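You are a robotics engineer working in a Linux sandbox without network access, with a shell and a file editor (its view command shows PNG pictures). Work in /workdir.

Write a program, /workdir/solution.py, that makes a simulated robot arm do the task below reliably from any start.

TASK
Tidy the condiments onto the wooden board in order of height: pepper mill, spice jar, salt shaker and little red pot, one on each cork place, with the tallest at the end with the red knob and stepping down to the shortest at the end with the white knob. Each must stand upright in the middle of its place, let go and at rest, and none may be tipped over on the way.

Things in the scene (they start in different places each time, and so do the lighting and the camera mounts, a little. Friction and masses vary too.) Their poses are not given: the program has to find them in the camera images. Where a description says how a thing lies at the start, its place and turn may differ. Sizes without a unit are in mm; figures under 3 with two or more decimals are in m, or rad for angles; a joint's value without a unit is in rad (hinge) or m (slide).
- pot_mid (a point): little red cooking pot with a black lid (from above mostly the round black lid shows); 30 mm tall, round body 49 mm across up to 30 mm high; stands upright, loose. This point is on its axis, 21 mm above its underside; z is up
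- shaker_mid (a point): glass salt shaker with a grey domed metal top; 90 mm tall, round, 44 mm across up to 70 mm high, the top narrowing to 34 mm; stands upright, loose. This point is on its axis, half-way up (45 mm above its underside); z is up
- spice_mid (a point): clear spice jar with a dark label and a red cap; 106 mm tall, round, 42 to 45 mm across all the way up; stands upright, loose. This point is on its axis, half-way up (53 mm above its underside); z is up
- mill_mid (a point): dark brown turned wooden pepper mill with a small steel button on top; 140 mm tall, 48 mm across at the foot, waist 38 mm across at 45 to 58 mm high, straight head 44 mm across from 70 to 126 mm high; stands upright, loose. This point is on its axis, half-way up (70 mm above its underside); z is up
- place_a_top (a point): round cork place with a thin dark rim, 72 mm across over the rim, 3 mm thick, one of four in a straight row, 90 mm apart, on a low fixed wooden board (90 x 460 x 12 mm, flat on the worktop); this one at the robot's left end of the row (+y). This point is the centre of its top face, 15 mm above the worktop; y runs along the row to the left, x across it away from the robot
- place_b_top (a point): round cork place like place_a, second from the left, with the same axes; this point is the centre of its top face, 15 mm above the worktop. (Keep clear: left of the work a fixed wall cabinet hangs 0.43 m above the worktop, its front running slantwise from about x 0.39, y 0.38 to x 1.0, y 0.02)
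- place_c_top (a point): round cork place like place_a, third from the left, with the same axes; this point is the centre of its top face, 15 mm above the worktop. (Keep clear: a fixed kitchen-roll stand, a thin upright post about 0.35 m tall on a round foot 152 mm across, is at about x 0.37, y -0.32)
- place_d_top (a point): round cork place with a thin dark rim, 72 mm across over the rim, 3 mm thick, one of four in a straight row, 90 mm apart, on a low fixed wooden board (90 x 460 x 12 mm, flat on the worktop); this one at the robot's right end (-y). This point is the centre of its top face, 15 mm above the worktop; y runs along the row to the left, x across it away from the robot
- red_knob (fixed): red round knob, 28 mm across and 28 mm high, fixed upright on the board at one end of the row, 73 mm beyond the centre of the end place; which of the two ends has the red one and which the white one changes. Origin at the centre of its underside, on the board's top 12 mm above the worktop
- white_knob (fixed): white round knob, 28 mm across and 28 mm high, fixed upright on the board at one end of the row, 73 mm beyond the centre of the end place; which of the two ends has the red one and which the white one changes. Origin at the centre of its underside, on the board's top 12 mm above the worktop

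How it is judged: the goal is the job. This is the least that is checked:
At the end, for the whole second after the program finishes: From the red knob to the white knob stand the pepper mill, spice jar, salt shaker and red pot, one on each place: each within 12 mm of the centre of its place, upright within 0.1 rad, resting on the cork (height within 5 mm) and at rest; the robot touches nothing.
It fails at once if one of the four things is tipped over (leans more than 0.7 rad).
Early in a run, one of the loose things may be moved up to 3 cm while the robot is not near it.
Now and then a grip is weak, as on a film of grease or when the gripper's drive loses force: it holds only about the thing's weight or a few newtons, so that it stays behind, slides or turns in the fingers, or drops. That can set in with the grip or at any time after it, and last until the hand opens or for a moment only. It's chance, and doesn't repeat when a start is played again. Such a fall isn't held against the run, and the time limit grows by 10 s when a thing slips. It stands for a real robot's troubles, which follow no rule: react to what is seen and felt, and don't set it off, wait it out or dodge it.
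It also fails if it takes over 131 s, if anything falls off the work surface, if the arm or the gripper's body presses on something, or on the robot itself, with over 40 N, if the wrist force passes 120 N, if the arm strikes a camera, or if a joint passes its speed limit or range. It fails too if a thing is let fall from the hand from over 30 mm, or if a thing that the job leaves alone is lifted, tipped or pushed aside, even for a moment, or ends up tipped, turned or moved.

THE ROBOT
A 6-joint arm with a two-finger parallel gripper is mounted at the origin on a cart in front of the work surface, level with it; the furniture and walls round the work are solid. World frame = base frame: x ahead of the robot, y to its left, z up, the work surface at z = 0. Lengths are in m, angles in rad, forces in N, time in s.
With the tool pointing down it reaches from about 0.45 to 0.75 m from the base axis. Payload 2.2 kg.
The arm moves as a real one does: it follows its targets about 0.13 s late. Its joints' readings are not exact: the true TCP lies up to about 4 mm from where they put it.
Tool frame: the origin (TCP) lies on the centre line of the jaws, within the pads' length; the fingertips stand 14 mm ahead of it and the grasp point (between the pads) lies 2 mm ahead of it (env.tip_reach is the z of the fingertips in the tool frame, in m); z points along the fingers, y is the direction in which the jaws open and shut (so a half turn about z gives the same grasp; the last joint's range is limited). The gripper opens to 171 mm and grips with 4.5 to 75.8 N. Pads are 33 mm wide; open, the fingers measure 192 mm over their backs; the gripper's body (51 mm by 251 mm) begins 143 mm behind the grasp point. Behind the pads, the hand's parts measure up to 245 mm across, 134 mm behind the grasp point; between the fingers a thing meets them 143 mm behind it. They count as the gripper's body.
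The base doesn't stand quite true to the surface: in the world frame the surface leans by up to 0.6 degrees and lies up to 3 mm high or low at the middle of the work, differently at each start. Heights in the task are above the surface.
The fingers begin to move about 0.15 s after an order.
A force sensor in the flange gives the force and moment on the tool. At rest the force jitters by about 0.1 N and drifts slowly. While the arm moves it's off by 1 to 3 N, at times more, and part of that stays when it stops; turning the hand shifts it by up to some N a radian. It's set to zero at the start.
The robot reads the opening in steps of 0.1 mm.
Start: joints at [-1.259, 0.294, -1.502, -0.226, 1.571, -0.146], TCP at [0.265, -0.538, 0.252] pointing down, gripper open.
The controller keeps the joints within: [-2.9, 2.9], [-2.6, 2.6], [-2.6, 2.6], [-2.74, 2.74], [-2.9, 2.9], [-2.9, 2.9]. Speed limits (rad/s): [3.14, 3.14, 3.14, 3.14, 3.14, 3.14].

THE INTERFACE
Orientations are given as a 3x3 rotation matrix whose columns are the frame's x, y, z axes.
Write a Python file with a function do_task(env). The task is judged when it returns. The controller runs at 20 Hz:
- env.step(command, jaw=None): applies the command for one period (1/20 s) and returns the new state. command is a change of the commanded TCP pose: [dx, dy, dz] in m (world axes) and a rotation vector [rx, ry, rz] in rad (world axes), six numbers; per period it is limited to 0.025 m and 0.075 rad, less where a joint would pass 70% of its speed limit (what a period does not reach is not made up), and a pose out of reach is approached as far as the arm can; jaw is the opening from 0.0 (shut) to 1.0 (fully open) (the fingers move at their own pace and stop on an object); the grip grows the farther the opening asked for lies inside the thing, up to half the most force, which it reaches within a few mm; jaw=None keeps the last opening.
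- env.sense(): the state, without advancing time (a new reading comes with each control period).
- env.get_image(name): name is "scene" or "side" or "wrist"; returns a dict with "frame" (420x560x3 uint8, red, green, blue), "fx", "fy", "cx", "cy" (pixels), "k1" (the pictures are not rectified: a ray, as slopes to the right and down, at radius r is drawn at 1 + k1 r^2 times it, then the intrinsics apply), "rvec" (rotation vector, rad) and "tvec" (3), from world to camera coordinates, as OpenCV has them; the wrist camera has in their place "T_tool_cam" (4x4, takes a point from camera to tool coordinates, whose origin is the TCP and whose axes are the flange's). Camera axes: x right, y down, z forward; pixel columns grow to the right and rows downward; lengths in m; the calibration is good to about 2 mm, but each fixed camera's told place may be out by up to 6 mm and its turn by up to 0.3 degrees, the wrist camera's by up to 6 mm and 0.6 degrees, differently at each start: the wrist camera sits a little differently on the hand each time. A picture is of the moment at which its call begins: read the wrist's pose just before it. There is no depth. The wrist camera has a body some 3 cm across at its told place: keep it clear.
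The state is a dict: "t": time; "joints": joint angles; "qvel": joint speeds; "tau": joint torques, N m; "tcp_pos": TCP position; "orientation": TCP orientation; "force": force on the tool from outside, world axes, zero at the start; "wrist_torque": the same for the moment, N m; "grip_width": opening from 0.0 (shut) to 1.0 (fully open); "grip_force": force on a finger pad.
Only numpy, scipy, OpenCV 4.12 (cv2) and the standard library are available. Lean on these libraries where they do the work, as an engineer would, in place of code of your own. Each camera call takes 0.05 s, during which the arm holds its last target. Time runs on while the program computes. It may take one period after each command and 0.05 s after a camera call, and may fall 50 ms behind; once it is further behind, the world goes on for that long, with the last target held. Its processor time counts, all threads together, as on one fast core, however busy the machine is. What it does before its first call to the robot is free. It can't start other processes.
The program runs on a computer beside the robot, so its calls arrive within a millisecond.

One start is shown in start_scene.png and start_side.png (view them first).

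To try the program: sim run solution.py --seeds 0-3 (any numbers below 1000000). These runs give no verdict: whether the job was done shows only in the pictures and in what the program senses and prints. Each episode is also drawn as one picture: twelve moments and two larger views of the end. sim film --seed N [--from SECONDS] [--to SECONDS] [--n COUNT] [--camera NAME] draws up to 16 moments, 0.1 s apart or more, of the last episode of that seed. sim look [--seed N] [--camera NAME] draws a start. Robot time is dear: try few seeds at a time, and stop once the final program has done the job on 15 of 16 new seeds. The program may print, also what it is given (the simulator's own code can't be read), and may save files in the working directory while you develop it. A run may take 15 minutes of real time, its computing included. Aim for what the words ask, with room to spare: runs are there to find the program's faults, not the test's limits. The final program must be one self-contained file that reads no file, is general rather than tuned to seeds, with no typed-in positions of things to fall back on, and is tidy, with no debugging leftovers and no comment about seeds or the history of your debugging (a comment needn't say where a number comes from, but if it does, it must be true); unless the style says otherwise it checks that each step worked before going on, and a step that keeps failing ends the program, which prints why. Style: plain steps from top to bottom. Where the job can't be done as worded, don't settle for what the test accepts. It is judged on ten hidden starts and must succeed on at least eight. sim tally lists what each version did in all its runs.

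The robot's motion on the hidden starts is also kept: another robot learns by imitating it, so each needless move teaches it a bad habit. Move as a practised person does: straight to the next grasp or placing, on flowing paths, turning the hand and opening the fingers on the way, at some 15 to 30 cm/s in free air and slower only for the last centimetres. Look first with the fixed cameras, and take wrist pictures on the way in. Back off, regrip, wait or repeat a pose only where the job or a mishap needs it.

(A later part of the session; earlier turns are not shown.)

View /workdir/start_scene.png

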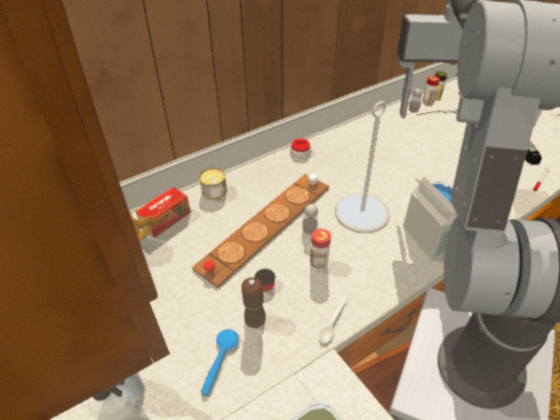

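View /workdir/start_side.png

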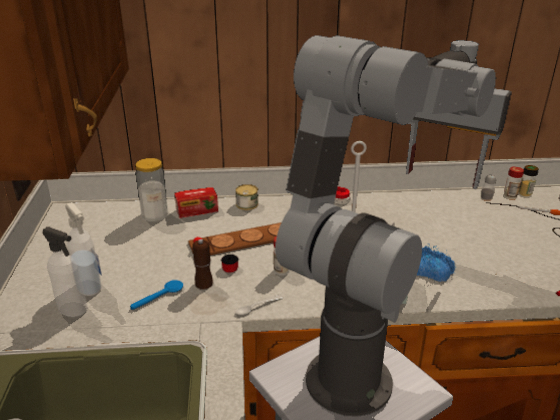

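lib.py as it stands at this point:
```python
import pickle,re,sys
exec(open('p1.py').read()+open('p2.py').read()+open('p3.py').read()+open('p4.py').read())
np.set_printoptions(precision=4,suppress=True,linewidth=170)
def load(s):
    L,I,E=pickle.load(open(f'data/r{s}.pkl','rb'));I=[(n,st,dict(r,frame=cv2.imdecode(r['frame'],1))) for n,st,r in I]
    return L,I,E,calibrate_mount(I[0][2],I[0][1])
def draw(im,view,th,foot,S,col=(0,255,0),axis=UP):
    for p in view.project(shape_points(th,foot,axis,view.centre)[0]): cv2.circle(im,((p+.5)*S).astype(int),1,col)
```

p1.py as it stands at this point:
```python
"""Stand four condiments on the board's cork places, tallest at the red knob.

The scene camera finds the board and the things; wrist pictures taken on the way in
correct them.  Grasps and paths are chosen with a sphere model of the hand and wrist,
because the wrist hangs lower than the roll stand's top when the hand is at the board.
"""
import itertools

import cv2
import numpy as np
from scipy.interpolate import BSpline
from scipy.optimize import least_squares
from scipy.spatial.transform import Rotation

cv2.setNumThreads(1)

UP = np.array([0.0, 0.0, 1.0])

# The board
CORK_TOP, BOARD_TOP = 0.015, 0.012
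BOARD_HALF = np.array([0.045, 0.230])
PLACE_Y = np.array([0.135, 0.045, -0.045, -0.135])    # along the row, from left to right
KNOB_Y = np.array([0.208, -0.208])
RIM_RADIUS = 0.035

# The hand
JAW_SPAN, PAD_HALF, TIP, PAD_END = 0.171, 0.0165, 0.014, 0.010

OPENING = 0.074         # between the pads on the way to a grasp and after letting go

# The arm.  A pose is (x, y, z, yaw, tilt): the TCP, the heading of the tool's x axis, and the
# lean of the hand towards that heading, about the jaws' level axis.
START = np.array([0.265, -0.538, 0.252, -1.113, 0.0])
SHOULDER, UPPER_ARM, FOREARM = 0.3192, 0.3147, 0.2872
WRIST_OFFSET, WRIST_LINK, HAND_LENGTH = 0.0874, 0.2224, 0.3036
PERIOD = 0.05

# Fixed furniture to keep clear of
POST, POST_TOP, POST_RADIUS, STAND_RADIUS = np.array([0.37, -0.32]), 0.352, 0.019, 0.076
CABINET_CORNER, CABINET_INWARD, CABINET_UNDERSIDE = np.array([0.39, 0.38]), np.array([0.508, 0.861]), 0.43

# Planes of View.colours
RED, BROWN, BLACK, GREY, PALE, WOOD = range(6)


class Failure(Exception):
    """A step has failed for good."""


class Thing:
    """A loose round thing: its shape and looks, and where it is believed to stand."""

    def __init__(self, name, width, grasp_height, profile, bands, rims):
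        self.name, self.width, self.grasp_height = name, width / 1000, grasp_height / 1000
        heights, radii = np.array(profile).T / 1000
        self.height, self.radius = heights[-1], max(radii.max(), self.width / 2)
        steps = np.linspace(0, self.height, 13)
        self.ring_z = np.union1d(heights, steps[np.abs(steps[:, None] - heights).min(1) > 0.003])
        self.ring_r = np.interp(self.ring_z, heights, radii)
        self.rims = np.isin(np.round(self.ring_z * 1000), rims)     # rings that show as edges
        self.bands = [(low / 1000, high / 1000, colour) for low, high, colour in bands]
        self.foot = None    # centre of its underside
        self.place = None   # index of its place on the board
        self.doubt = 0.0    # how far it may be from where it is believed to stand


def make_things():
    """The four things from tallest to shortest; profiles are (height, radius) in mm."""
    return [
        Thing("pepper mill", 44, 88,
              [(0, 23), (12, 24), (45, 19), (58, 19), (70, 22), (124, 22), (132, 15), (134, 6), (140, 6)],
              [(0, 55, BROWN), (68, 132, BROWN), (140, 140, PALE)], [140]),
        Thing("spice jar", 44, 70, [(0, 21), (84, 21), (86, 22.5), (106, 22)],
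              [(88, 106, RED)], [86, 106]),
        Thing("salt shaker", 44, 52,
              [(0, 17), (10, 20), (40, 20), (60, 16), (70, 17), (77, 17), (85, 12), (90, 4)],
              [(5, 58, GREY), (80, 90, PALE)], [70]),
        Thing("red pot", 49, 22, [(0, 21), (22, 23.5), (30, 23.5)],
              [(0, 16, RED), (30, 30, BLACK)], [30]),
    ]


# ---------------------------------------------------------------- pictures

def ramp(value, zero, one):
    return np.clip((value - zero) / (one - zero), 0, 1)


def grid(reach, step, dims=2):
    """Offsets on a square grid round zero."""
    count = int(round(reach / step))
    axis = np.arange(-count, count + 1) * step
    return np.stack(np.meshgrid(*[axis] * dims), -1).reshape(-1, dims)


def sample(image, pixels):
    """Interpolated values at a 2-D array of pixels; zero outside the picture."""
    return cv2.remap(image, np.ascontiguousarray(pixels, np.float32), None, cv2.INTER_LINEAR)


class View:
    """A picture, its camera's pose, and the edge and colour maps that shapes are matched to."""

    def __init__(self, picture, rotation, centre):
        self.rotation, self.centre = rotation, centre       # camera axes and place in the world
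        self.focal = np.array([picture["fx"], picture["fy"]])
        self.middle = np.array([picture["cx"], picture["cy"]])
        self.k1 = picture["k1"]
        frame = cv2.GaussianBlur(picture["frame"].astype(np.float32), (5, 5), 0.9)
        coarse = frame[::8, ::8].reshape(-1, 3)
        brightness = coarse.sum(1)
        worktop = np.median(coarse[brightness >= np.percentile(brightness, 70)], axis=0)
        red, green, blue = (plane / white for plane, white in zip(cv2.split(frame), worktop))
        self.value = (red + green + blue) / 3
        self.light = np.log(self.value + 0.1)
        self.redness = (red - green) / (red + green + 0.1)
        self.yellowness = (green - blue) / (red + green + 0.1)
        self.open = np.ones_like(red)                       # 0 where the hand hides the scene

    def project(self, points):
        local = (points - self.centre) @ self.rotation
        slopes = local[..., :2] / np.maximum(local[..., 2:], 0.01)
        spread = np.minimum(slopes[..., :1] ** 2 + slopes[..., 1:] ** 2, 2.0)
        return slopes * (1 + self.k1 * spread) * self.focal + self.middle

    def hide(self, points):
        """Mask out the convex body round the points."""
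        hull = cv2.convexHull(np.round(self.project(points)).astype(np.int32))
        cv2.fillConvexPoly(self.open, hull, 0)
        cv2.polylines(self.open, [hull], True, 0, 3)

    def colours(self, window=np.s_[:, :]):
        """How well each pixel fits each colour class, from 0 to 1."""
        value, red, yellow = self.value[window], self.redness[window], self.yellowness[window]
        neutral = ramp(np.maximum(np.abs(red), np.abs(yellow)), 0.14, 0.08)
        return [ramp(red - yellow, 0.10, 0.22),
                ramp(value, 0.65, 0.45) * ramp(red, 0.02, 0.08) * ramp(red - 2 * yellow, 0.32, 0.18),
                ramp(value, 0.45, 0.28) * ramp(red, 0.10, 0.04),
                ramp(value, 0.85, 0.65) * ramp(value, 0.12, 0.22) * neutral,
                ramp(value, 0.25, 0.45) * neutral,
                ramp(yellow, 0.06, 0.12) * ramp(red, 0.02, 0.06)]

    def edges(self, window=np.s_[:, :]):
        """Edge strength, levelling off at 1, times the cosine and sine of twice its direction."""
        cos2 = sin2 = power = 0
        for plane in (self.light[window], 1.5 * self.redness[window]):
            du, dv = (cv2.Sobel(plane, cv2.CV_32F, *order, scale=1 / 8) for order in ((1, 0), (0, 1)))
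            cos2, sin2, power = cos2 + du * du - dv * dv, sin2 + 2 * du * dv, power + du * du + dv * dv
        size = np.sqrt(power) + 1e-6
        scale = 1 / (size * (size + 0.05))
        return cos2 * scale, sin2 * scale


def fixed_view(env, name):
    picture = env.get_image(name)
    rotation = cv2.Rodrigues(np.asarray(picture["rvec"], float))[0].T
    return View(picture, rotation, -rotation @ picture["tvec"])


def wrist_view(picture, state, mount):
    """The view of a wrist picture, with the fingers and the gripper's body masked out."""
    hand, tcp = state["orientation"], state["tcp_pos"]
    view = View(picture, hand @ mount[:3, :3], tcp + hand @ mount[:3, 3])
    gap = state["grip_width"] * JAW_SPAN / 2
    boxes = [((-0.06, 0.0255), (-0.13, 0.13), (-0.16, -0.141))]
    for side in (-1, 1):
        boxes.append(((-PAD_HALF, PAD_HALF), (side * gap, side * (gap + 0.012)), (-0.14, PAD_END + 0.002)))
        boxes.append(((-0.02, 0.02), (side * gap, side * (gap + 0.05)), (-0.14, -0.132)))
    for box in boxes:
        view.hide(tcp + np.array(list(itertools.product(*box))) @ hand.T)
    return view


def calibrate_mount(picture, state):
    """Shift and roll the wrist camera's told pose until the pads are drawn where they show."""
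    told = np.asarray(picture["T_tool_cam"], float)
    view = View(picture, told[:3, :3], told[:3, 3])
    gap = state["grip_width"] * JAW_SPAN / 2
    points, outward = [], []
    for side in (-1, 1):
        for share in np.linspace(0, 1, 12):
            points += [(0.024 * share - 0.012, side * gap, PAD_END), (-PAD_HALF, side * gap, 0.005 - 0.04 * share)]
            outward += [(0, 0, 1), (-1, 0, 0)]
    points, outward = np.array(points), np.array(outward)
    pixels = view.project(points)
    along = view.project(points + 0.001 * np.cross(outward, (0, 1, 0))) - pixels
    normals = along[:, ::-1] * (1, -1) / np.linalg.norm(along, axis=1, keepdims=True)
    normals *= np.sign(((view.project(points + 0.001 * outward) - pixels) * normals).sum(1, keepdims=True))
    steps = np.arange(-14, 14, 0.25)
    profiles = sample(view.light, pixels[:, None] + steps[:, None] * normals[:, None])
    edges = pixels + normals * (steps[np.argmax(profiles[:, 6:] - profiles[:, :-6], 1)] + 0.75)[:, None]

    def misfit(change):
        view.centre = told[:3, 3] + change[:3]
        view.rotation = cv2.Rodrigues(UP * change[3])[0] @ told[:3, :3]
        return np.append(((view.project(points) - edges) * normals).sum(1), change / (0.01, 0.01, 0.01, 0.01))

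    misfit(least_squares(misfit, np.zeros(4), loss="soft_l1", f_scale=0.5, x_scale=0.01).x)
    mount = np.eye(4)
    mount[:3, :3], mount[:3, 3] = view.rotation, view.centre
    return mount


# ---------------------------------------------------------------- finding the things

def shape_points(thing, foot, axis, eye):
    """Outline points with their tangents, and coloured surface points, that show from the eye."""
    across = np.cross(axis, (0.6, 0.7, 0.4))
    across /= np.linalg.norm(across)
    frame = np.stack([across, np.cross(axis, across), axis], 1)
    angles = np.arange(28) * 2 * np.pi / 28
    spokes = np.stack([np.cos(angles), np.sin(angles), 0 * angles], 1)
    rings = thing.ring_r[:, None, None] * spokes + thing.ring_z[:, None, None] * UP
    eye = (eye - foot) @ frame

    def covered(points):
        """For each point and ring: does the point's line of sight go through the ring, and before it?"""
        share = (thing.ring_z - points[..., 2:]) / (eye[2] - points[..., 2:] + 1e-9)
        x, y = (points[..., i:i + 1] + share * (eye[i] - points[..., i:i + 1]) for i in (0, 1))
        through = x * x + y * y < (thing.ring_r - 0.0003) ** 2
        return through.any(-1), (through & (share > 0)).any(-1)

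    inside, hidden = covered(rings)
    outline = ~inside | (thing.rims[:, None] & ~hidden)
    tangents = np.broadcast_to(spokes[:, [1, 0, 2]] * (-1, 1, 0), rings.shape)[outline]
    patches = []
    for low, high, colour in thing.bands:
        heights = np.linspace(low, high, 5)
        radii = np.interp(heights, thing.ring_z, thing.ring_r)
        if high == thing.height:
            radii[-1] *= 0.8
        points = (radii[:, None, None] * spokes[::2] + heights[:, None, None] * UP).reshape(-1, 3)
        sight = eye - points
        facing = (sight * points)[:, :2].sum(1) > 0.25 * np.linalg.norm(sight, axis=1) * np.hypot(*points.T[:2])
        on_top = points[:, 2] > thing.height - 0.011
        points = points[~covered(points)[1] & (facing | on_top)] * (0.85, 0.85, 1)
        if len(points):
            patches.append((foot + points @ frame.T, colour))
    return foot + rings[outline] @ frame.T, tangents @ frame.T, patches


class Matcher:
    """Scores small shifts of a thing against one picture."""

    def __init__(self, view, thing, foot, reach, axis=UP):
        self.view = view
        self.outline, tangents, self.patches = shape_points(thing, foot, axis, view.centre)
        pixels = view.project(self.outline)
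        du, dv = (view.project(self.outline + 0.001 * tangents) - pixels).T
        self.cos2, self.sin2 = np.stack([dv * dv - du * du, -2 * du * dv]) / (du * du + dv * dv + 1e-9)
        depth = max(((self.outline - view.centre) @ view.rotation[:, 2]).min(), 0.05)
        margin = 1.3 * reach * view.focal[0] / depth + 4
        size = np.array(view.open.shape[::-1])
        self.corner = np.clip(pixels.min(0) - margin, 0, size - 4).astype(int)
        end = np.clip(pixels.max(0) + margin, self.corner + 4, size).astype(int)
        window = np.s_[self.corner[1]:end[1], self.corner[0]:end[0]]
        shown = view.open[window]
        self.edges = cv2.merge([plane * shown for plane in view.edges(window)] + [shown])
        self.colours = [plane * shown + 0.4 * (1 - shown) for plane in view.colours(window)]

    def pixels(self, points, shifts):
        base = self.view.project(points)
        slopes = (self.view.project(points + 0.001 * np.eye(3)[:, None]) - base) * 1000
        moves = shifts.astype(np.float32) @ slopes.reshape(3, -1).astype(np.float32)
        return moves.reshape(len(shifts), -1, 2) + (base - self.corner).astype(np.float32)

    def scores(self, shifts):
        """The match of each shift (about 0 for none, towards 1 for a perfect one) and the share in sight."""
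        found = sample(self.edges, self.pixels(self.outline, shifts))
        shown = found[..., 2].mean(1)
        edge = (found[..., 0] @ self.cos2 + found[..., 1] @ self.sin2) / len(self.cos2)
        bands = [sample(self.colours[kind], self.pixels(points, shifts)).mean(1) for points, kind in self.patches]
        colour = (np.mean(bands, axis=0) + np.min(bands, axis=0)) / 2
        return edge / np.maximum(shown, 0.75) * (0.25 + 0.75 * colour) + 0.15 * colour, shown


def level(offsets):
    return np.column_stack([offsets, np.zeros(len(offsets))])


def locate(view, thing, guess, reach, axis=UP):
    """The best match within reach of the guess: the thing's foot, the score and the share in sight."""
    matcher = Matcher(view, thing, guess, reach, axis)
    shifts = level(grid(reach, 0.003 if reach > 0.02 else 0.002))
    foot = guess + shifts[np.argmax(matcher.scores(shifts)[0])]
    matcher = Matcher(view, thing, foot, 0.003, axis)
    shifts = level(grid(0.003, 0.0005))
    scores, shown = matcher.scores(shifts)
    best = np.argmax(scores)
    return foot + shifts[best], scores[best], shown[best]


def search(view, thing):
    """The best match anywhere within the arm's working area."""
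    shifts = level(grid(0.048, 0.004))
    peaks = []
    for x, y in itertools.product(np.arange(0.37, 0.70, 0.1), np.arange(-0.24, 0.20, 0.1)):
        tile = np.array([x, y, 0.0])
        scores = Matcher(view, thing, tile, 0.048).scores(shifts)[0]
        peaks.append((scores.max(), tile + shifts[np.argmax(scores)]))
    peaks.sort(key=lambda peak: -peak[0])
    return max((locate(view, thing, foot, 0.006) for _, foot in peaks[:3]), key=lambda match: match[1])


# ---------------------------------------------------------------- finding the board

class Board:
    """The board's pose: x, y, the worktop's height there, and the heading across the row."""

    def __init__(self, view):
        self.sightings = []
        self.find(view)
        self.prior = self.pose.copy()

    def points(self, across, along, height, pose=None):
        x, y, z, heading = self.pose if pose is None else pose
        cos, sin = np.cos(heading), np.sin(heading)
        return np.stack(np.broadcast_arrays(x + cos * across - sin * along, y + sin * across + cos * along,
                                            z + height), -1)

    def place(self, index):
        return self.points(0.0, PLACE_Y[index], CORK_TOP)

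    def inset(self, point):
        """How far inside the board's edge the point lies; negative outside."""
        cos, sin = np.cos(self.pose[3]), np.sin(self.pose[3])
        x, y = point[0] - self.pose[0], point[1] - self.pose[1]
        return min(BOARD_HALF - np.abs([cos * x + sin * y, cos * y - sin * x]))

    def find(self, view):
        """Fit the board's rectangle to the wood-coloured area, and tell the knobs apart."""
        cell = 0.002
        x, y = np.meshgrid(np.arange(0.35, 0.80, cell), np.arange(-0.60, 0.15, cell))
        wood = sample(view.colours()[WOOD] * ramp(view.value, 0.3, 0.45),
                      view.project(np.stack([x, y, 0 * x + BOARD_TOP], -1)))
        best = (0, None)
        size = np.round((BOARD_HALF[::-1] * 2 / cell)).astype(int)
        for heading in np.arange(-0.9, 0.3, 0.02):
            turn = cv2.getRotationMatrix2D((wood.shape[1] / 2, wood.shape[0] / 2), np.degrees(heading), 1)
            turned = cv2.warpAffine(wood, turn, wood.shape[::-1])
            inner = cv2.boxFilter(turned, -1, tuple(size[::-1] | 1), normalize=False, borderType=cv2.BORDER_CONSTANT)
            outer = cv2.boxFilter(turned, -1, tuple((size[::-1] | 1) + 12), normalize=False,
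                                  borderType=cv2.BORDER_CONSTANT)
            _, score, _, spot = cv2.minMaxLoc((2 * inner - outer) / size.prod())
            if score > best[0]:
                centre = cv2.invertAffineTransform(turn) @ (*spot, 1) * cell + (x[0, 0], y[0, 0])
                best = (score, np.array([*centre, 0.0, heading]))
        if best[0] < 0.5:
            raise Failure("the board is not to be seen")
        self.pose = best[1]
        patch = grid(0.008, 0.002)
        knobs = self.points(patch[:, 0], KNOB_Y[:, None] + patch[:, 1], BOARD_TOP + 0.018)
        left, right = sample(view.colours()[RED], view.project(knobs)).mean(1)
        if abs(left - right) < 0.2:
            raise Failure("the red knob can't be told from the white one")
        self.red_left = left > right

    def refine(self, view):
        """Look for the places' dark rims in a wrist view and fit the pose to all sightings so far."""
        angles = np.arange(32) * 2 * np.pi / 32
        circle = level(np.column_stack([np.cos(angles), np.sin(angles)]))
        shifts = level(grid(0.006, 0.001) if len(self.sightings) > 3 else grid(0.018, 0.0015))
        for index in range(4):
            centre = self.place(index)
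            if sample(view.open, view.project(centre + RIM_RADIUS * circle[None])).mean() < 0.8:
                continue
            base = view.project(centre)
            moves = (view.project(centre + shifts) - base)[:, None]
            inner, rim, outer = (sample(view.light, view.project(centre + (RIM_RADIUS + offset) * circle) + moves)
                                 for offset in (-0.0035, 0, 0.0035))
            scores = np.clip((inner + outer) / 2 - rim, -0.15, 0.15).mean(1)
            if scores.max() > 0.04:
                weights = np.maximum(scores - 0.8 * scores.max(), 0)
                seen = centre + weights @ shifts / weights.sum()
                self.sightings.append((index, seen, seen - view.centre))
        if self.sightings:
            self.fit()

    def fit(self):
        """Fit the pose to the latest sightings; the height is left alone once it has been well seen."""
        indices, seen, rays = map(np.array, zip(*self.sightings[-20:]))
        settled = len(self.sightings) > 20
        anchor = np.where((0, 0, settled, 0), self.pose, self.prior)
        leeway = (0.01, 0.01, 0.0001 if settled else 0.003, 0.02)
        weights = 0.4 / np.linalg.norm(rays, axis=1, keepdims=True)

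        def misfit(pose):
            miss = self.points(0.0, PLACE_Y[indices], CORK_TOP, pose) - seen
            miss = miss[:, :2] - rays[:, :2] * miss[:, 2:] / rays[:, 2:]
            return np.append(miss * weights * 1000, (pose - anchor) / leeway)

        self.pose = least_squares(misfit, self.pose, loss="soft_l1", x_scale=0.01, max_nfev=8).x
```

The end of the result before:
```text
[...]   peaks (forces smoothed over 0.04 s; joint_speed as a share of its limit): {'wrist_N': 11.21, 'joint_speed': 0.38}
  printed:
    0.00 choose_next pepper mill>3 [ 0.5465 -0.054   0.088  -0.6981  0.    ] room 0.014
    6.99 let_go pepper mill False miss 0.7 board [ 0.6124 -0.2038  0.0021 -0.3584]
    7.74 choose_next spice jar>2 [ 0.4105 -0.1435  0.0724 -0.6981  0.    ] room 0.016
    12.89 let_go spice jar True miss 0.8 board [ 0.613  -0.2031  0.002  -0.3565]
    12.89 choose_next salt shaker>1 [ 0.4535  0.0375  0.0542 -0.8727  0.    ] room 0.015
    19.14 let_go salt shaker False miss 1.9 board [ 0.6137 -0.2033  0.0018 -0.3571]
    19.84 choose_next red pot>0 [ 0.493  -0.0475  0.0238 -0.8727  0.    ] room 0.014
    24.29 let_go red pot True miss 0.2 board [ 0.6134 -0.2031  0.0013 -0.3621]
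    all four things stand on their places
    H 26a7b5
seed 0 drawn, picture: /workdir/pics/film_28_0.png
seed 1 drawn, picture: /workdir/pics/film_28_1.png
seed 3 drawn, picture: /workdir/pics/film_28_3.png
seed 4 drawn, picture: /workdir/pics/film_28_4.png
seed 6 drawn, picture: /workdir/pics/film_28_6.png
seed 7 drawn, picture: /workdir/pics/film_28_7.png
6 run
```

```bash
cd /workdir; awk '$1>2 && $1<8' data/r3.txt | grep -v "jar\|mill\|pot"; awk '$1>21 && $1<25' data/r3.txt | grep -v "jar\|mill\|pot";  awk '$1>33' data/r3.txt | grep -v "jar\|mill\|pot"; for s in 3 4 6 7; do grep -B2 "let_go.*False" data/r$s.txt | grep locate; done; for s in 0 1 4 6 7; do awk '/close_on/{printf "\n"} / find /{printf "%s ",$3}' data/r$s.txt; done; grep -h set_down data/r[01467].txt | awk '{printf "%s %s, ",$3,$6}'
cat > strip.py <<'E'
from lib import *
L,I,E,m=load(sys.argv[1]);o=[]
for a,b in zip(sys.argv[2::2],sys.argv[3::2]):
  for n,st,p in I[2:]:
    if n=='wrist' and float(a)<=st['t']<=float(b):
        im=cv2.resize(p['frame'][110:340,170:410,::-1],None,fx=1.35,fy=1.35);cv2.putText(im,'%.2f'%st['t'],(2,15),0,.5,(0,255,255));o.append(im)
o=o[:36]
while len(o)%6:o.append(o[0]*0)
cv2.imwrite('m.png',np.vstack([np.hstack(o[i:i+6]) for i in range(0,len(o),6)]))
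E
python3 strip.py 3 4 7.6 23 25 35 38
```

View /workdir/m.png

```text
3.12 locate salt shaker [ 0.575   0.0545 -0.0003] d [-3.5  3.5] 0.55 0.69
3.33 locate salt shaker [ 0.572   0.057  -0.0003] d [-3.   2.5] 0.49 1.00
3.52 locate salt shaker [ 0.5725  0.056  -0.0003] d [-2.5  1.5] 0.46 1.00
3.88 locate salt shaker [ 0.572   0.0555 -0.0003] d [-3.  1.] 0.45 1.00
4.08 reach_for True corr [-3.4984  3.4984 -0.2796]
4.62 close_on True gap 37.1 F 37.5 err [ 0.3928 -0.3135  0.8192]
4.62 find -3.6 F 37.5 gap 37.1 z -0.0003
4.62 plan_carry [ 0.5699 -0.2528  0.0705 -0.6981  0.    ] room 0.040 h 0.041
4.78 find -3.6 F 37.5 gap 37.1 z -0.0003
4.92 find -3.7 F 37.4 gap 37.1 z 0.0030
5.08 find 0.7 F 37.4 gap 37.1 z 0.0164
5.97 set_down False above lowest 2.4
6.33 locate salt shaker [ 0.5748  0.0552 -0.0003] d [-1.  1.] 0.45 1.00
6.33 let_go salt shaker False miss 304.9 board [ 0.5819 -0.208  -0.0003 -0.3354]
6.58 locate salt shaker [ 0.5743  0.0552 -0.0003] d [-1.5  1. ] 0.44 1.00
6.83 locate salt shaker [ 0.5743  0.0557 -0.0003] d [-1.5  1.5] 0.47 1.00
7.08 locate salt shaker [ 0.5743  0.0557 -0.0003] d [-1.5  1.5] 0.47 1.00
7.08 plan_carry [ 0.5375 -0.3355  0.0367 -1.0472  0.    ] room 0.013 h 0.135
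7.08 plan_carry [ 0.5671 -0.2505  0.0667 -0.6981  0.    ] room 0.040 h 0.037
7.08 choose_next salt shaker>2 [ 0.5758  0.0542  0.0517 -0.6981  0.    ] room 0.016
7.28 locate salt shaker [ 0.5743  0.0562 -0.0003] d [-1.5  2. ] 0.47 1.00
7.47 locate salt shaker [ 0.5743  0.0562 -0.0003] d [-1.5  2. ] 0.48 1.00
7.67 locate salt shaker [ 0.5738  0.0562 -0.0003] d [-2.  2.] 0.47 1.00
7.88 locate salt shaker [ 0.5743  0.0562 -0.0003] d [-1.5  2. ] 0.48 1.00
7.88 reach_for False corr [ 0.  0. 76.]
7.88 plan_carry [ 0.5375 -0.3355  0.0367 -1.0472  0.    ] room 0.013 h 0.095
7.88 plan_carry [ 0.5967 -0.1655  0.0847 -0.1745  0.    ] room 0.017 h 0.037
21.09 locate salt shaker [ 0.5777  0.0512 -0.0017] d [ 0.5 -0.5] 0.59 1.00
21.29 locate salt shaker [ 0.5772  0.0502 -0.0017] d [-0.5 -1. ] 0.41 1.00
21.49 locate salt shaker [ 0.5772  0.0502 -0.0017] d [-0.5 -1. ] 0.42 1.00
21.84 locate salt shaker [ 0.5742  0.0487 -0.0017] d [-3.5 -2.5] 0.44 1.00
22.04 reach_for True corr [-1.0001 -0.5001 -0.4876]
22.59 close_on True gap 37.7 F 37.5 err [ 0.496  -0.1644  0.9241]
22.59 find -3.8 F 37.5 gap 37.7 z -0.0017
22.59 plan_carry [ 0.57   -0.2541  0.0692  0.5236  0.    ] room 0.030 h 0.041
22.74 find -3.7 F 37.5 gap 37.7 z -0.0017
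22.89 find -4.0 F 37.3 gap 37.7 z 0.0015
23.04 find -3.4 F 37.4 gap 37.7 z 0.0149
23.19 find -1.1 F 37.4 gap 37.7 z 0.0262
24.24 set_down False above lowest 2.8
24.59 locate salt shaker [ 0.5779  0.046  -0.0017] d [ 2. -2.] 0.43 1.00
24.59 let_go salt shaker False miss 304.0 board [ 0.5814 -0.2134 -0.0017 -0.333 ]
24.84 locate salt shaker [ 0.5779  0.046  -0.0017] d [ 2. -2.] 0.43 1.00
33.09 locate salt shaker [ 0.5774  0.0472 -0.0018] d [-0.5  1.5] 0.49 1.00
33.29 locate salt shaker [ 0.5754  0.0457 -0.0018] d [-2.5  0. ] 0.42 1.00
33.49 locate salt shaker [ 0.5749  0.0447 -0.0018] d [-3. -1.] 0.40 1.00
33.84 locate salt shaker [ 0.5749  0.0447 -0.0018] d [-3. -1.] 0.43 1.00
34.09 reach_for True corr [ 0.5    -1.     -0.0101]
34.64 close_on True gap 37.1 F 37.6 err [ 0.4362 -0.0701  0.8592]
34.64 find -3.4 F 37.6 gap 37.1 z -0.0018
34.64 plan_carry [ 0.5696 -0.2541  0.0691  0.6981  0.    ] room 0.031 h 0.041
34.79 find -3.4 F 37.6 gap 37.1 z -0.0018
34.94 find -3.3 F 37.4 gap 37.1 z 0.0014
35.09 find -3.5 F 37.4 gap 37.1 z 0.0148
35.24 find -3.2 F 37.4 gap 37.1 z 0.0262
35.44 find -0.8 F 37.4 gap 37.1 z 0.0346
36.74 set_down False above lowest 2.1
37.09 locate salt shaker [ 0.5492  0.0088 -0.0018] d [ 2.5 -2. ] 0.44 1.00
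37.09 let_go salt shaker False miss 267.8 board [ 0.582  -0.2139 -0.0018 -0.3422]
37.34 locate salt shaker [ 0.5492  0.0093 -0.0018] d [ 2.5 -1.5] 0.44 1.00
37.59 locate salt shaker [ 0.5492  0.0093 -0.0018] d [ 2.5 -1.5] 0.45 1.00
37.84 locate salt shaker [ 0.5482  0.0093 -0.0018] d [ 1.5 -1.5] 0.44 1.00
37.84 plan_carry [ 0.5669 -0.2563  0.0652  0.6981  0.    ] room 0.017 h 0.037
37.84 choose_next salt shaker>2 [0.5467 0.0108 0.0502 0.6981 0.    ] room 0.016
38.04 locate salt shaker [ 0.5487  0.0093 -0.0018] d [ 2.  -1.5] 0.44 1.00
38.24 locate salt shaker [ 0.5482  0.0093 -0.0018] d [ 1.5 -1.5] 0.44 1.00
38.44 locate salt shaker [ 0.5482  0.0088 -0.0018] d [ 1.5 -2. ] 0.45 1.00
38.64 locate salt shaker [ 0.5482  0.0093 -0.0018] d [ 1.5 -1.5] 0.45 1.00
38.64 reach_for False corr [ 0.  0. 76.]
38.64 locate salt shaker [0.507  0.0955 0.    ] d [ 1.  -0.5] 0.38 1.00
38.64 locate salt shaker [0.554  0.0095 0.    ] d [ 0.  -2.5] 0.31 1.00
38.64 locate salt shaker [0.3275 0.0415 0.    ] d [ 1.5 -2.5] 0.28 1.00
38.64 plan_carry [ 0.5669 -0.2563  0.0652  0.6981  0.    ] room 0.020 h 0.037
38.64 choose_next salt shaker>2 [0.5074 0.0906 0.0502 0.6981 0.    ] room 0.016
6.03 locate red pot [0.4608 0.0675 0.    ] d [ 0.5 -0.5] 0.89 1.00
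6.33 locate salt shaker [ 0.5748  0.0552 -0.0003] d [-1.  1.] 0.45 1.00
24.59 locate salt shaker [ 0.5779  0.046  -0.0017] d [ 2. -2.] 0.43 1.00
31.34 locate salt shaker [ 0.6865 -0.202   0.    ] d [ 0.5 -2. ] 0.31 0.70
31.59 locate salt shaker [ 0.5814  0.0427 -0.0018] d [0.5 0.5] 0.67 1.00
37.09 locate salt shaker [ 0.5492  0.0088 -0.0018] d [ 2.5 -2. ] 0.44 1.00
7.74 locate red pot [0.4633 0.0309 0.    ] d [1. 6.] 0.68 1.00
26.49 locate red pot [ 0.6487 -0.1773  0.0177] d [ 0. -1.] 0.28 1.00
6.24 locate spice jar [0.4462 0.1164 0.    ] d [-6.   3.5] 0.75 1.00
6.24 locate salt shaker [ 0.4417 -0.0256  0.    ] d [-5.   1.5] 0.68 1.00
6.74 locate salt shaker [0.4479 0.0394 0.    ] d [3.5 2. ] 0.61 0.87
6.99 locate pepper mill [ 0.5656 -0.3312  0.0171] d [ 1.  -1.5] 0.38 0.94
19.14 locate spice jar [ 0.5982 -0.246   0.0168] d [0. 0.] 0.76 1.00
19.14 locate salt shaker [ 0.6302 -0.1631  0.0168] d [ 2.  -3.5] 0.32 1.00

-0.7 -0.7 -0.4 -0.8 -0.7 -0.8 -0.6 -0.6 -0.5 -0.6 -0.3 
-0.4 -0.3 -0.2 -0.3 -0.5 0.3 -0.2 -0.3 0.1 -0.1 -0.3 
-0.3 -0.3 -0.3 -0.2 -0.4 -0.4 -0.3 -0.3 -0.4 -0.4 -0.3 0.5 0.6 0.7 
-0.2 -0.2 -0.2 -0.2 -0.2 -0.1 -0.2 -0.2 -0.3 
0.2 0.2 0.5 0.2 0.2 0.2 0.3 0.3 0.4 0.5 0.4 0.4 0.3 0.4 0.3 0.2 
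-0.5 -0.5 -0.5 -0.6 -0.5 -0.6 -0.6 -0.4 -0.5 -0.5 -0.3 
-0.4 -0.5 -0.3 -0.4 -0.4 -0.5 -0.5 -0.5 -0.5 -0.2 -0.3 -0.1 
-0.3 -0.3 -0.3 -0.3 -0.3 -0.3 -0.3 -0.4 -0.7 -0.6 
-0.0 -0.0 0.3 0.1 0.1 0.1 0.1 0.1 0.1 0.1 0.1 0.1 0.0 0.1 0.1 0.1 
-1.2 -1.2 -1.0 -1.1 -1.1 -1.2 -1.1 -1.0 -1.1 -0.9 -0.8 -0.9 -1.0 
-0.1 -0.1 -0.1 -0.4 -0.4 -0.4 -0.5 -0.4 -0.4 -0.2 -0.1 
-0.5 -0.5 -0.6 -0.5 -0.5 -0.4 -0.4 -0.4 -0.5 -0.6 -0.6 -0.7 
-0.5 -0.5 -0.1 -0.3 -0.2 -0.4 -0.3 -0.1 -0.0 -0.0 -0.1 -0.2 
-0.4 -0.4 -0.2 -0.2 -0.0 -0.3 -0.2 -0.3 -0.2 -0.2 -0.1 -0.1 -0.0 -0.1 -0.3 -0.1 -0.3 
-0.5 -0.5 -0.4 -0.5 -0.5 -0.5 -0.4 -0.4 -0.4 -0.4 -0.4 -0.3 
-0.8 -0.6 -0.6 -0.7 -0.6 -0.6 -0.6 -0.6 -0.7 -0.8 -0.6 
0.6 0.6 0.8 0.7 0.8 0.8 0.9 0.7 0.9 0.8 0.7 0.6 
-0.3 -0.3 -0.1 -0.4 -0.4 -0.4 -0.1 -0.1 0.0 -0.2 0.0 
1.6 1.6 1.9 1.7 1.7 1.7 1.7 1.7 1.8 2.6 2.6 2.9 2.4 
-0.3 -0.3 -0.3 -0.4 -0.3 -0.4 -0.2 -0.5 -0.5 -0.6 True 8.2, True 8.5, True 7.5, True 8.6, True 8.8, True 8.1, True 9.1, True 7.8, True 10.6, True 4.6, True 9.0, True 8.3, True 7.9, True 7.2, True 7.7, True 7.7, True 7.0, True 9.0, True 8.3, True 9.7,
```

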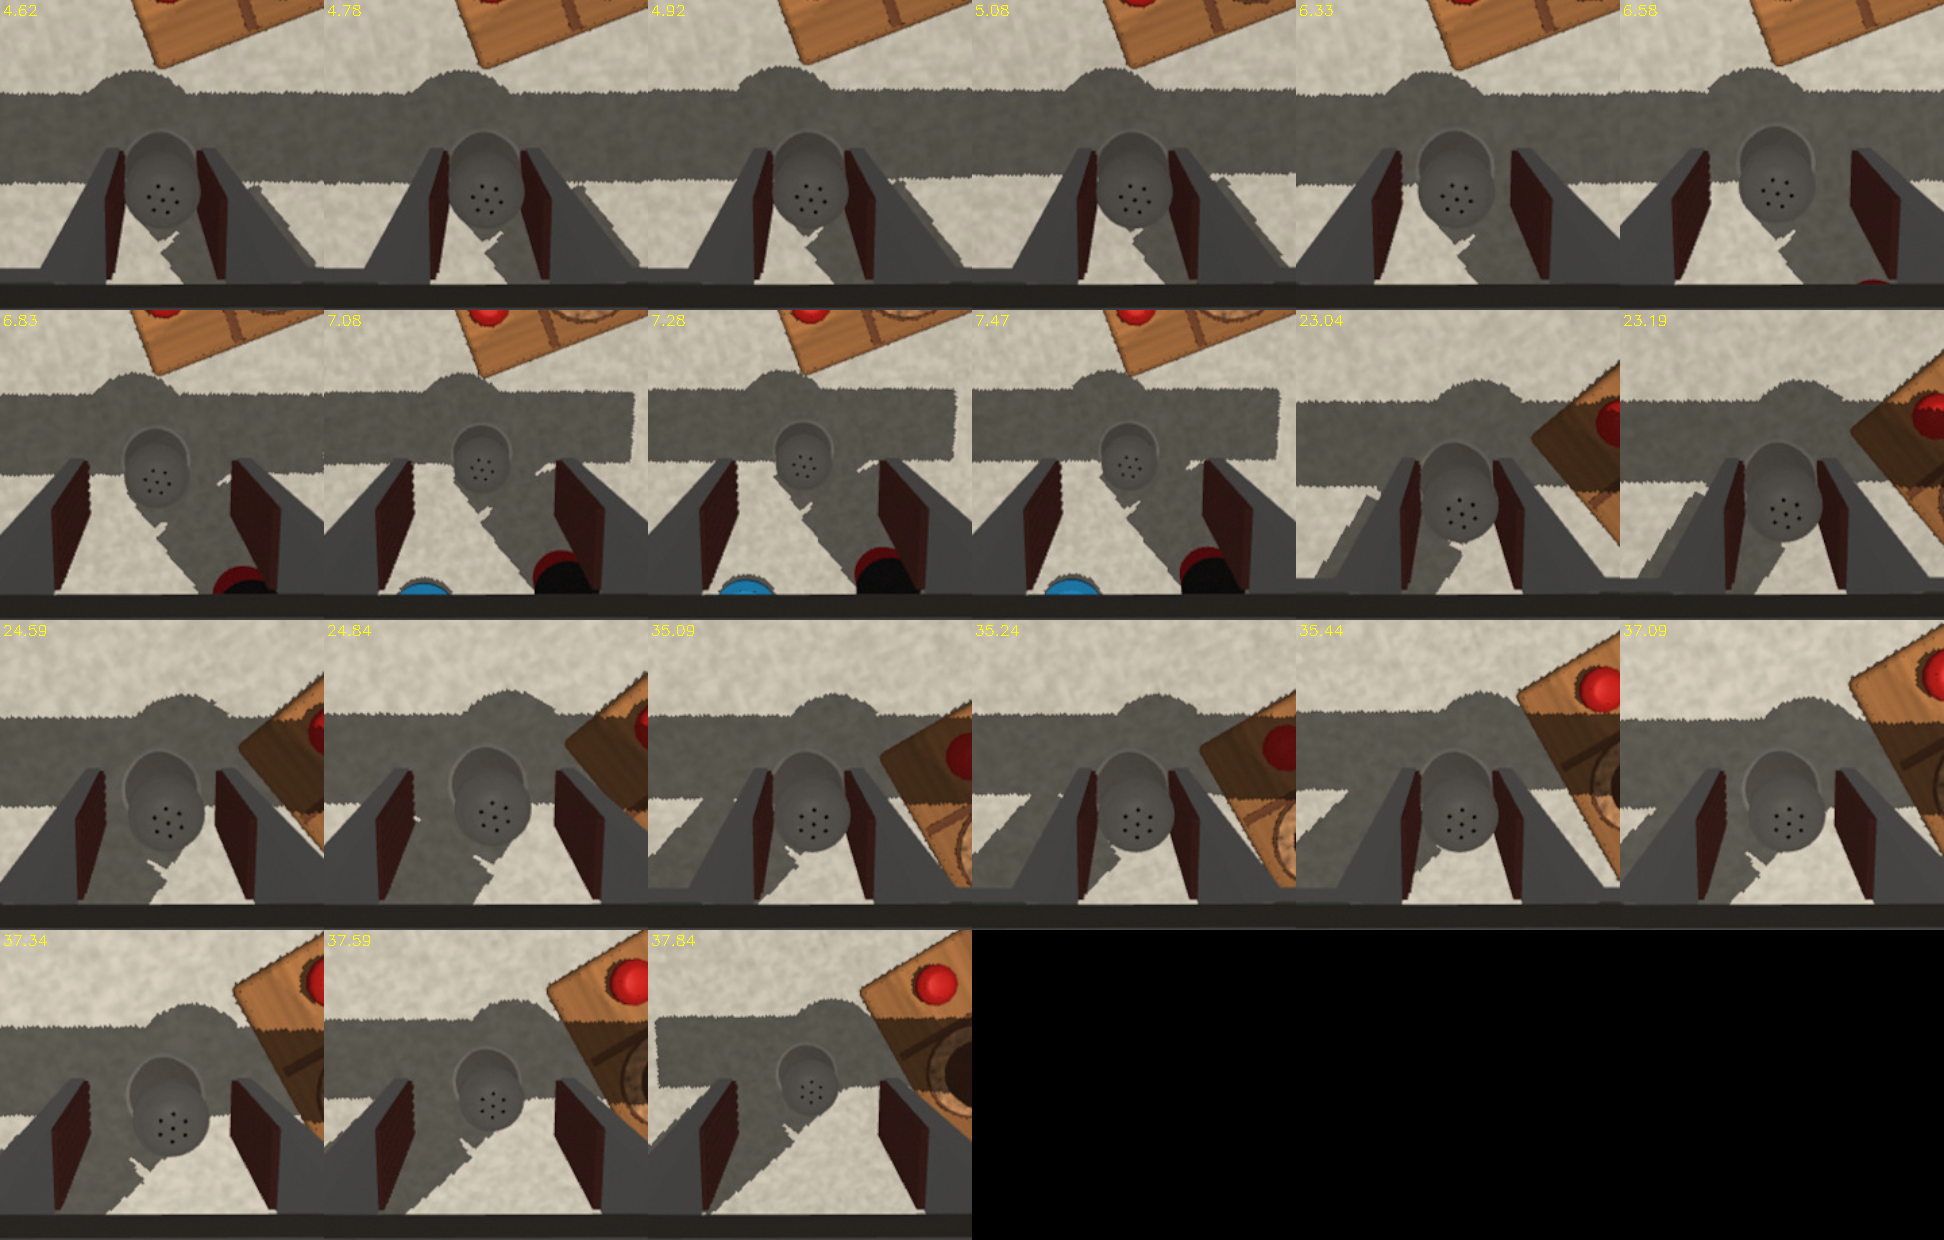

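```bash
cd /workdir; cat > t7.py <<'E'
from lib import *
o=[]
for s,t in((4,26.49),(7,6.99),(7,19.14),(3,31.59),(4,7.99),(6,6.49),(0,19.29),(3,3.52),(3,21.29)):
    L,I,E,m=load(s);n,st,p=min([i for i in I[2:] if i[0]=='wrist'],key=lambda i:abs(i[1]['t']-t));o.append(p['frame'][...,::-1])
cv2.imwrite('m.png',np.vstack([np.hstack(o[i:i+3]) for i in(0,3,6)]))
E
python3 t7.py
```

View /workdir/m.png

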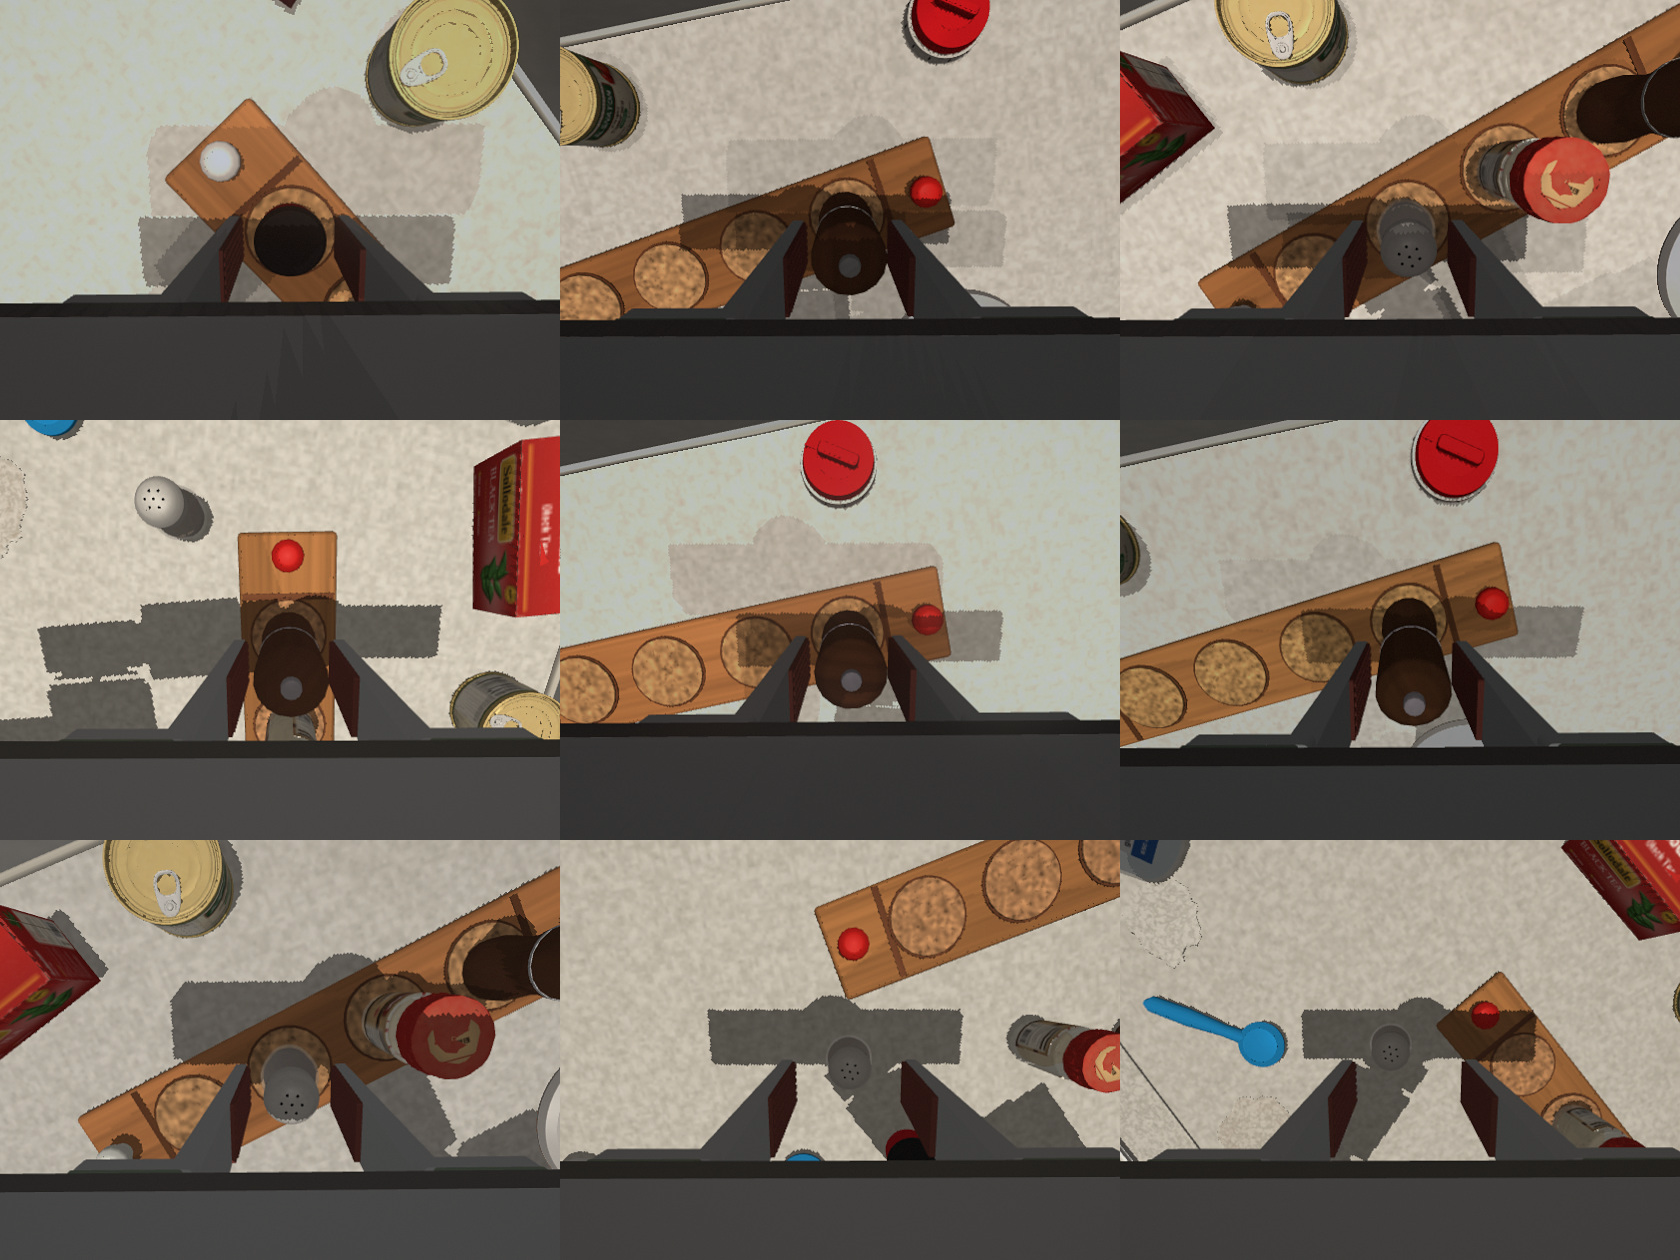

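```bash
cd /workdir; cat > bench.py <<'E'
from lib import *
import collections,time
R=collections.defaultdict(list);S=collections.defaultdict(list)
for s in sys.argv[1:]:
    L,I,E,m=load(s);T={t.name:t for t in make_things()};seg=[];since={n:3.0 for n in T};held=[]
    tl=np.array([l['t'] for l in L]);at=lambda t:L[np.argmin(abs(tl-t))]
    for e in E:
        w=e.split();t=float(w[0])
        if w[1]=='choose_next':cur=w[2]+' '+w[3].split('>')[0]
        if w[1]=='close_on':tc=t;first=True
        if w[1]=='find':
            if first: z0=float(w[-1]);p=at(tc)['tcp_pos'];seg.append((cur,since[cur],tc-.5,np.array([p[0],p[1],z0])));held.append((cur,p[2]-z0,[]));first=False
            held[-1][2].append(t)
        if w[1]=='let_go':
            since[cur]=t;p=at(t)['tcp_pos'];seg.append((cur,t-.01,t+.8,np.array([p[0],p[1],p[2]-held[-1][1]])))
    W=[(st,p) for n,st,p in I[2:] if n=='wrist'];V={}
    def view(i):
        if i not in V:V[i]=wrist_view(W[i][1],W[i][0],m)
        return V[i]
    for n,a,b,f in seg:
        for i,(st,p) in enumerate(W):
            if a<=st['t']<=b and np.hypot(*(st['tcp_pos']-f)[:2])<.1:
                v=view(i);M=Matcher(v,T[n],f,.04);sh=level(grid(.039,.003));sc,shown=M.scores(sh);far=np.linalg.norm(sh,axis=1)>.012
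                g,c,o=locate(v,T[n],f,.039)
                if shown[len(sh)//2]>.7:R[n].append((c,sc[far].max(),np.linalg.norm(g-f)*1e3,int(s),st['t']))
    for n,d,ts in held:
        x=[]
        for t in ts:
            i=int(np.argmin([abs(w[0]['t']-t) for w in W]));g=Grip.__new__(Grip);g.thing=T[n];g.depth=d;a=g.arm=Arm.__new__(Arm);a.state=W[i][0];a.pose=np.zeros(5);x.append(g.find(view(i))*1e3)
        S[n].append(round(np.abs(np.array(x)-x[0]).max(),1))
for n,v in R.items():
    v=np.array(v);print(n,len(v),'score pct',np.percentile(v[:,0],[0,2,10,50]).round(2),'other',np.percentile(v[:,1],[50,98,100]).round(2),'err',np.percentile(v[:,2],[50,90,100]).round(1),'worst',v[np.argmin(v[:,0]),3:],'\n   seat',*S[n])
E
export OMP_NUM_THREADS=1; python3 bench.py 0 1 2 3 4 5 6 7
cat > sub.py <<'E'
def sub(f,*pairs):
    s=open(f).read()
    for a,b in pairs:
        assert a in s,a
        s=s.replace(a,b)
    open(f,'w').write(s)
E
python3 - <<'E'
from sub import sub
sub('p1.py',
("""        brightness = coarse.sum(1)
        worktop = np.median(coarse[brightness >= np.percentile(brightness, 70)], axis=0)
        red, green, blue = (plane / white for plane, white in zip(cv2.split(frame), worktop))
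""","""        brightness = coarse.mean(1) + 1
        plain = np.ptp(coarse, axis=1) < 0.3 * brightness
        worktop = np.percentile(brightness[plain], 80)
        greys = plain & (brightness > 0.2 * worktop) & (brightness < 0.85 * worktop)    # never overexposed
        tint = np.median(coarse[greys] / brightness[greys, None], axis=0)
        red, green, blue = (plane / white for plane, white in zip(cv2.split(frame), np.float32(worktop * tint)))
"""),
("RED, BROWN, BLACK, GREY, PALE, WOOD = range(6)","RED, BROWN, BLACK, GREY, PALE, STEEL, WOOD = range(7)"),
("(140, 140, PALE)","(140, 140, STEEL)"),
("""                ramp(value, 0.25, 0.45) * neutral,
""","""                ramp(value, 0.2, 0.35) * neutral,
                ramp(value, 0.1, 0.2) * neutral,
"""),
("ramp(red, 0.10, 0.04)","ramp(red, 0.13, 0.07)"),
("(size + 0.05)","(size + 0.03)"),
("""    def edges(self""","""    def holes(self, window, size):
        \"\"\"How densely small dark dots on grey lie within a patch of the given radius in pixels.\"\"\"
        dots = cv2.morphologyEx(self.light[window], cv2.MORPH_BLACKHAT, np.ones((5, 5), np.uint8))
        lines = np.max([cv2.morphologyEx(dots, cv2.MORPH_OPEN, line) for line in LINES], axis=0)
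        dots = ramp(dots - lines, 0.04, 0.15) * ramp(np.abs(self.yellowness[window]), 0.12, 0.06) * self.open[window]
        return np.tanh(cv2.GaussianBlur(dots, (0, 0), 0.7 * size) * size ** 2 / 6)

    def edges(self"""),
("""class Failure""","""LINES = [np.ones((1, 7), np.uint8), np.ones((7, 1), np.uint8), np.eye(5, dtype=np.uint8),
         np.eye(5, dtype=np.uint8)[::-1].copy()]


class Failure"""),
("bands, rims):","bands, rims, pierced=False):"),("[(5, 58, GREY), (80, 90, PALE)], [70])","[(5, 58, GREY), (80, 90, PALE)], [70], pierced=True)"),
("        self.foot = None ","        self.pierced = pierced      # its top has a cluster of holes\n        self.foot = None "),
("""for plane in view.colours(window)]
""","""for plane in view.colours(window)]
        self.top = (foot + axis * thing.height)[None]
        self.holes = view.holes(window, 0.007 * view.focal[0] / depth) if thing.pierced else None
"""),
("""        return edge / np.maximum(shown, 0.75) * (0.25 + 0.75 * colour) + 0.15 * colour, shown
""","""        scores = edge / np.maximum(shown, 0.75) * (0.25 + 0.75 * colour) + 0.15 * colour
        if self.holes is not None:
            scores += 0.5 * sample(self.holes, self.pixels(self.top, shifts))[:, 0]
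        return scores, shown
"""))
E
python3 bench.py 0 1 2 3 4 5 6 7
```

```text
pepper mill 46 score pct [0.41 0.41 0.51 0.8 ] other [0.17 0.28 0.28] err [1.  1.8 2.2] worst [7.     7.7417] 
   seat 0.4 0.4 0.3 0.2 0.3 0.2 0.5 0.2
spice jar 75 score pct [0.62 0.65 0.71 0.78] other [0.28 0.38 0.4 ] err [1.1 2.1 2.7] worst [3.    8.825] 
   seat 0.6 0.2 0.0 0.2 0.3 0.3 0.1 0.4 0.5
salt shaker 106 score pct [0.31 0.33 0.42 0.64] other [0.34 0.43 0.51] err [1.6 4.8 8.4] worst [ 7.     19.1417] 
   seat 1.0 0.4 0.4 0.2 4.3 2.7 2.5 0.5 1.8 0.2 1.3
red pot 127 score pct [0.12 0.26 0.65 0.95] other [0.2  0.34 0.37] err [ 1.1  3.7 49.9] worst [ 1.     12.3667] 
   seat 0.1 0.4 0.2 0.2 0.2 0.2 0.3 0.2 0.3
pepper mill 46 score pct [0.8  0.81 0.89 0.96] other [0.19 0.31 0.31] err [1.1 1.8 1.8] worst [0.     6.9917] 
   seat 0.4 0.2 0.2 0.2 0.3 0.8 0.5 0.2
spice jar 75 score pct [0.67 0.71 0.77 0.84] other [0.29 0.42 0.43] err [1.1 2.1 2.7] worst [3.    8.825] 
   seat 0.6 0.2 0.0 0.2 0.3 0.4 0.1 0.4 0.5
salt shaker 106 score pct [0.66 1.05 1.08 1.18] other [0.58 0.74 0.82] err [ 1.4  3.4 11. ] worst [ 0.     14.3417] 
   seat 1.0 0.4 0.4 0.2 0.4 2.7 2.6 0.4 1.9 0.1 1.4
red pot 127 score pct [0.13 0.47 0.8  1.02] other [0.22 0.38 0.42] err [ 1.1  3.8 49.9] worst [ 1.     12.3667] 
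   seat 0.1 0.3 0.3 0.2 0.2 0.2 0.2 0.2 0.4
```

```bash
cd /workdir; export OMP_NUM_THREADS=1; python3 - <<'E'
from sub import sub
s=open('p1.py').read()
a=s.index("    def holes(");b=s.index("    def edges(")
s=s[:a]+'''    def holes(self, window):
        """Small dark dots on grey, a little smeared."""
        dots = cv2.morphologyEx(self.light[window], cv2.MORPH_BLACKHAT, np.ones((5, 5), np.uint8))
        lines = np.max([cv2.morphologyEx(dots, cv2.MORPH_OPEN, line) for line in LINES], axis=0)
        dots = ramp(dots - lines, 0.04, 0.15) * ramp(np.abs(self.yellowness[window]), 0.12, 0.06)
        return cv2.GaussianBlur(dots * self.open[window], (0, 0), 1.0)

'''+s[b:]
open('p1.py','w').write(s)
sub('p1.py',("""        self.top = (foot + axis * thing.height)[None]
        self.holes = view.holes(window, 0.007 * view.focal[0] / depth) if thing.pierced else None
""","""        self.holes = view.holes(window) if thing.pierced else None
        self.hole_ring = foot + axis * (thing.height - 0.001) + 0.0057 * circle(18) @ axis_frame(axis).T
"""),
("""            scores += 0.5 * sample(self.holes, self.pixels(self.top, shifts))[:, 0]
""","""            ring = sample(self.holes, self.pixels(self.hole_ring, shifts))
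            scores += np.sqrt(ring.reshape(len(shifts), 3, 6).mean(2)).prod(1) ** (2 / 3)
"""),
("""    across = np.cross(axis, (0.6, 0.7, 0.4))
    across /= np.linalg.norm(across)
    frame = np.stack([across, np.cross(axis, across), axis], 1)
    angles = np.arange(28) * 2 * np.pi / 28
    spokes = np.stack([np.cos(angles), np.sin(angles), 0 * angles], 1)
""","""    frame, spokes = axis_frame(axis), circle(28)
"""),
("def sample(image",'''def circle(count):
    angles = np.arange(count) * 2 * np.pi / count
    return np.stack([np.cos(angles), np.sin(angles), 0 * angles], 1)


def axis_frame(axis):
    """A rotation matrix whose z column is the axis."""
    across = np.cross(axis, (0.6, 0.7, 0.4))
    across /= np.linalg.norm(across)
    return np.stack([across, np.cross(axis, across), axis], 1)


def sample(image'''),
("""        angles = np.arange(32) * 2 * np.pi / 32
        circle = level(np.column_stack([np.cos(angles), np.sin(angles)]))
""","        spokes = circle(32)\n"),("RIM_RADIUS * circle[None]","RIM_RADIUS * spokes[None]"),("+ offset) * circle)","+ offset) * spokes)"),
("np.sqrt(ring.reshape(len(shifts), 3, 6).mean(2)).prod(1) ** (2 / 3)","np.cbrt(ring.reshape(-1, 3, 6).mean(2).prod(1))     # dots on all sides of the ring"))
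E
python3 bench.py 0 1 2 3 4 5 6 7 | grep -A1 shaker; sed -i 's/thing.height - 0.001) + 0.0057/thing.height - 0.001) + 0.0065/' p1.py; python3 bench.py 0 1 2 3 4 5 6 7 | grep -A1 shaker;  sed -i 's/thing.height - 0.001) + 0.0065/thing.height - 0.001) + 0.0072/' p1.py; python3 bench.py 0 1 2 3 4 5 6 7 | grep -A1 shaker
```

```text
salt shaker 106 score pct [0.62 0.85 0.87 0.97] other [0.39 0.52 0.57] err [1.3 2.7 3.5] worst [ 0.     14.3417] 
   seat 0.4 0.3 0.5 0.1 0.5 0.2 0.1 0.2 0.5 0.3 0.6
salt shaker 106 score pct [0.62 0.82 0.85 0.95] other [0.39 0.52 0.57] err [1.1 2.9 3.6] worst [ 0.     14.3417] 
   seat 0.4 0.3 0.4 0.2 0.5 0.1 0.2 0.2 0.7 0.3 0.6
salt shaker 106 score pct [0.62 0.73 0.75 0.86] other [0.4  0.52 0.57] err [1.1 3.1 4.3] worst [ 0.     14.3417] 
   seat 0.6 0.3 0.5 0.2 0.3 0.1 0.2 0.1 0.7 0.3 1.0
```

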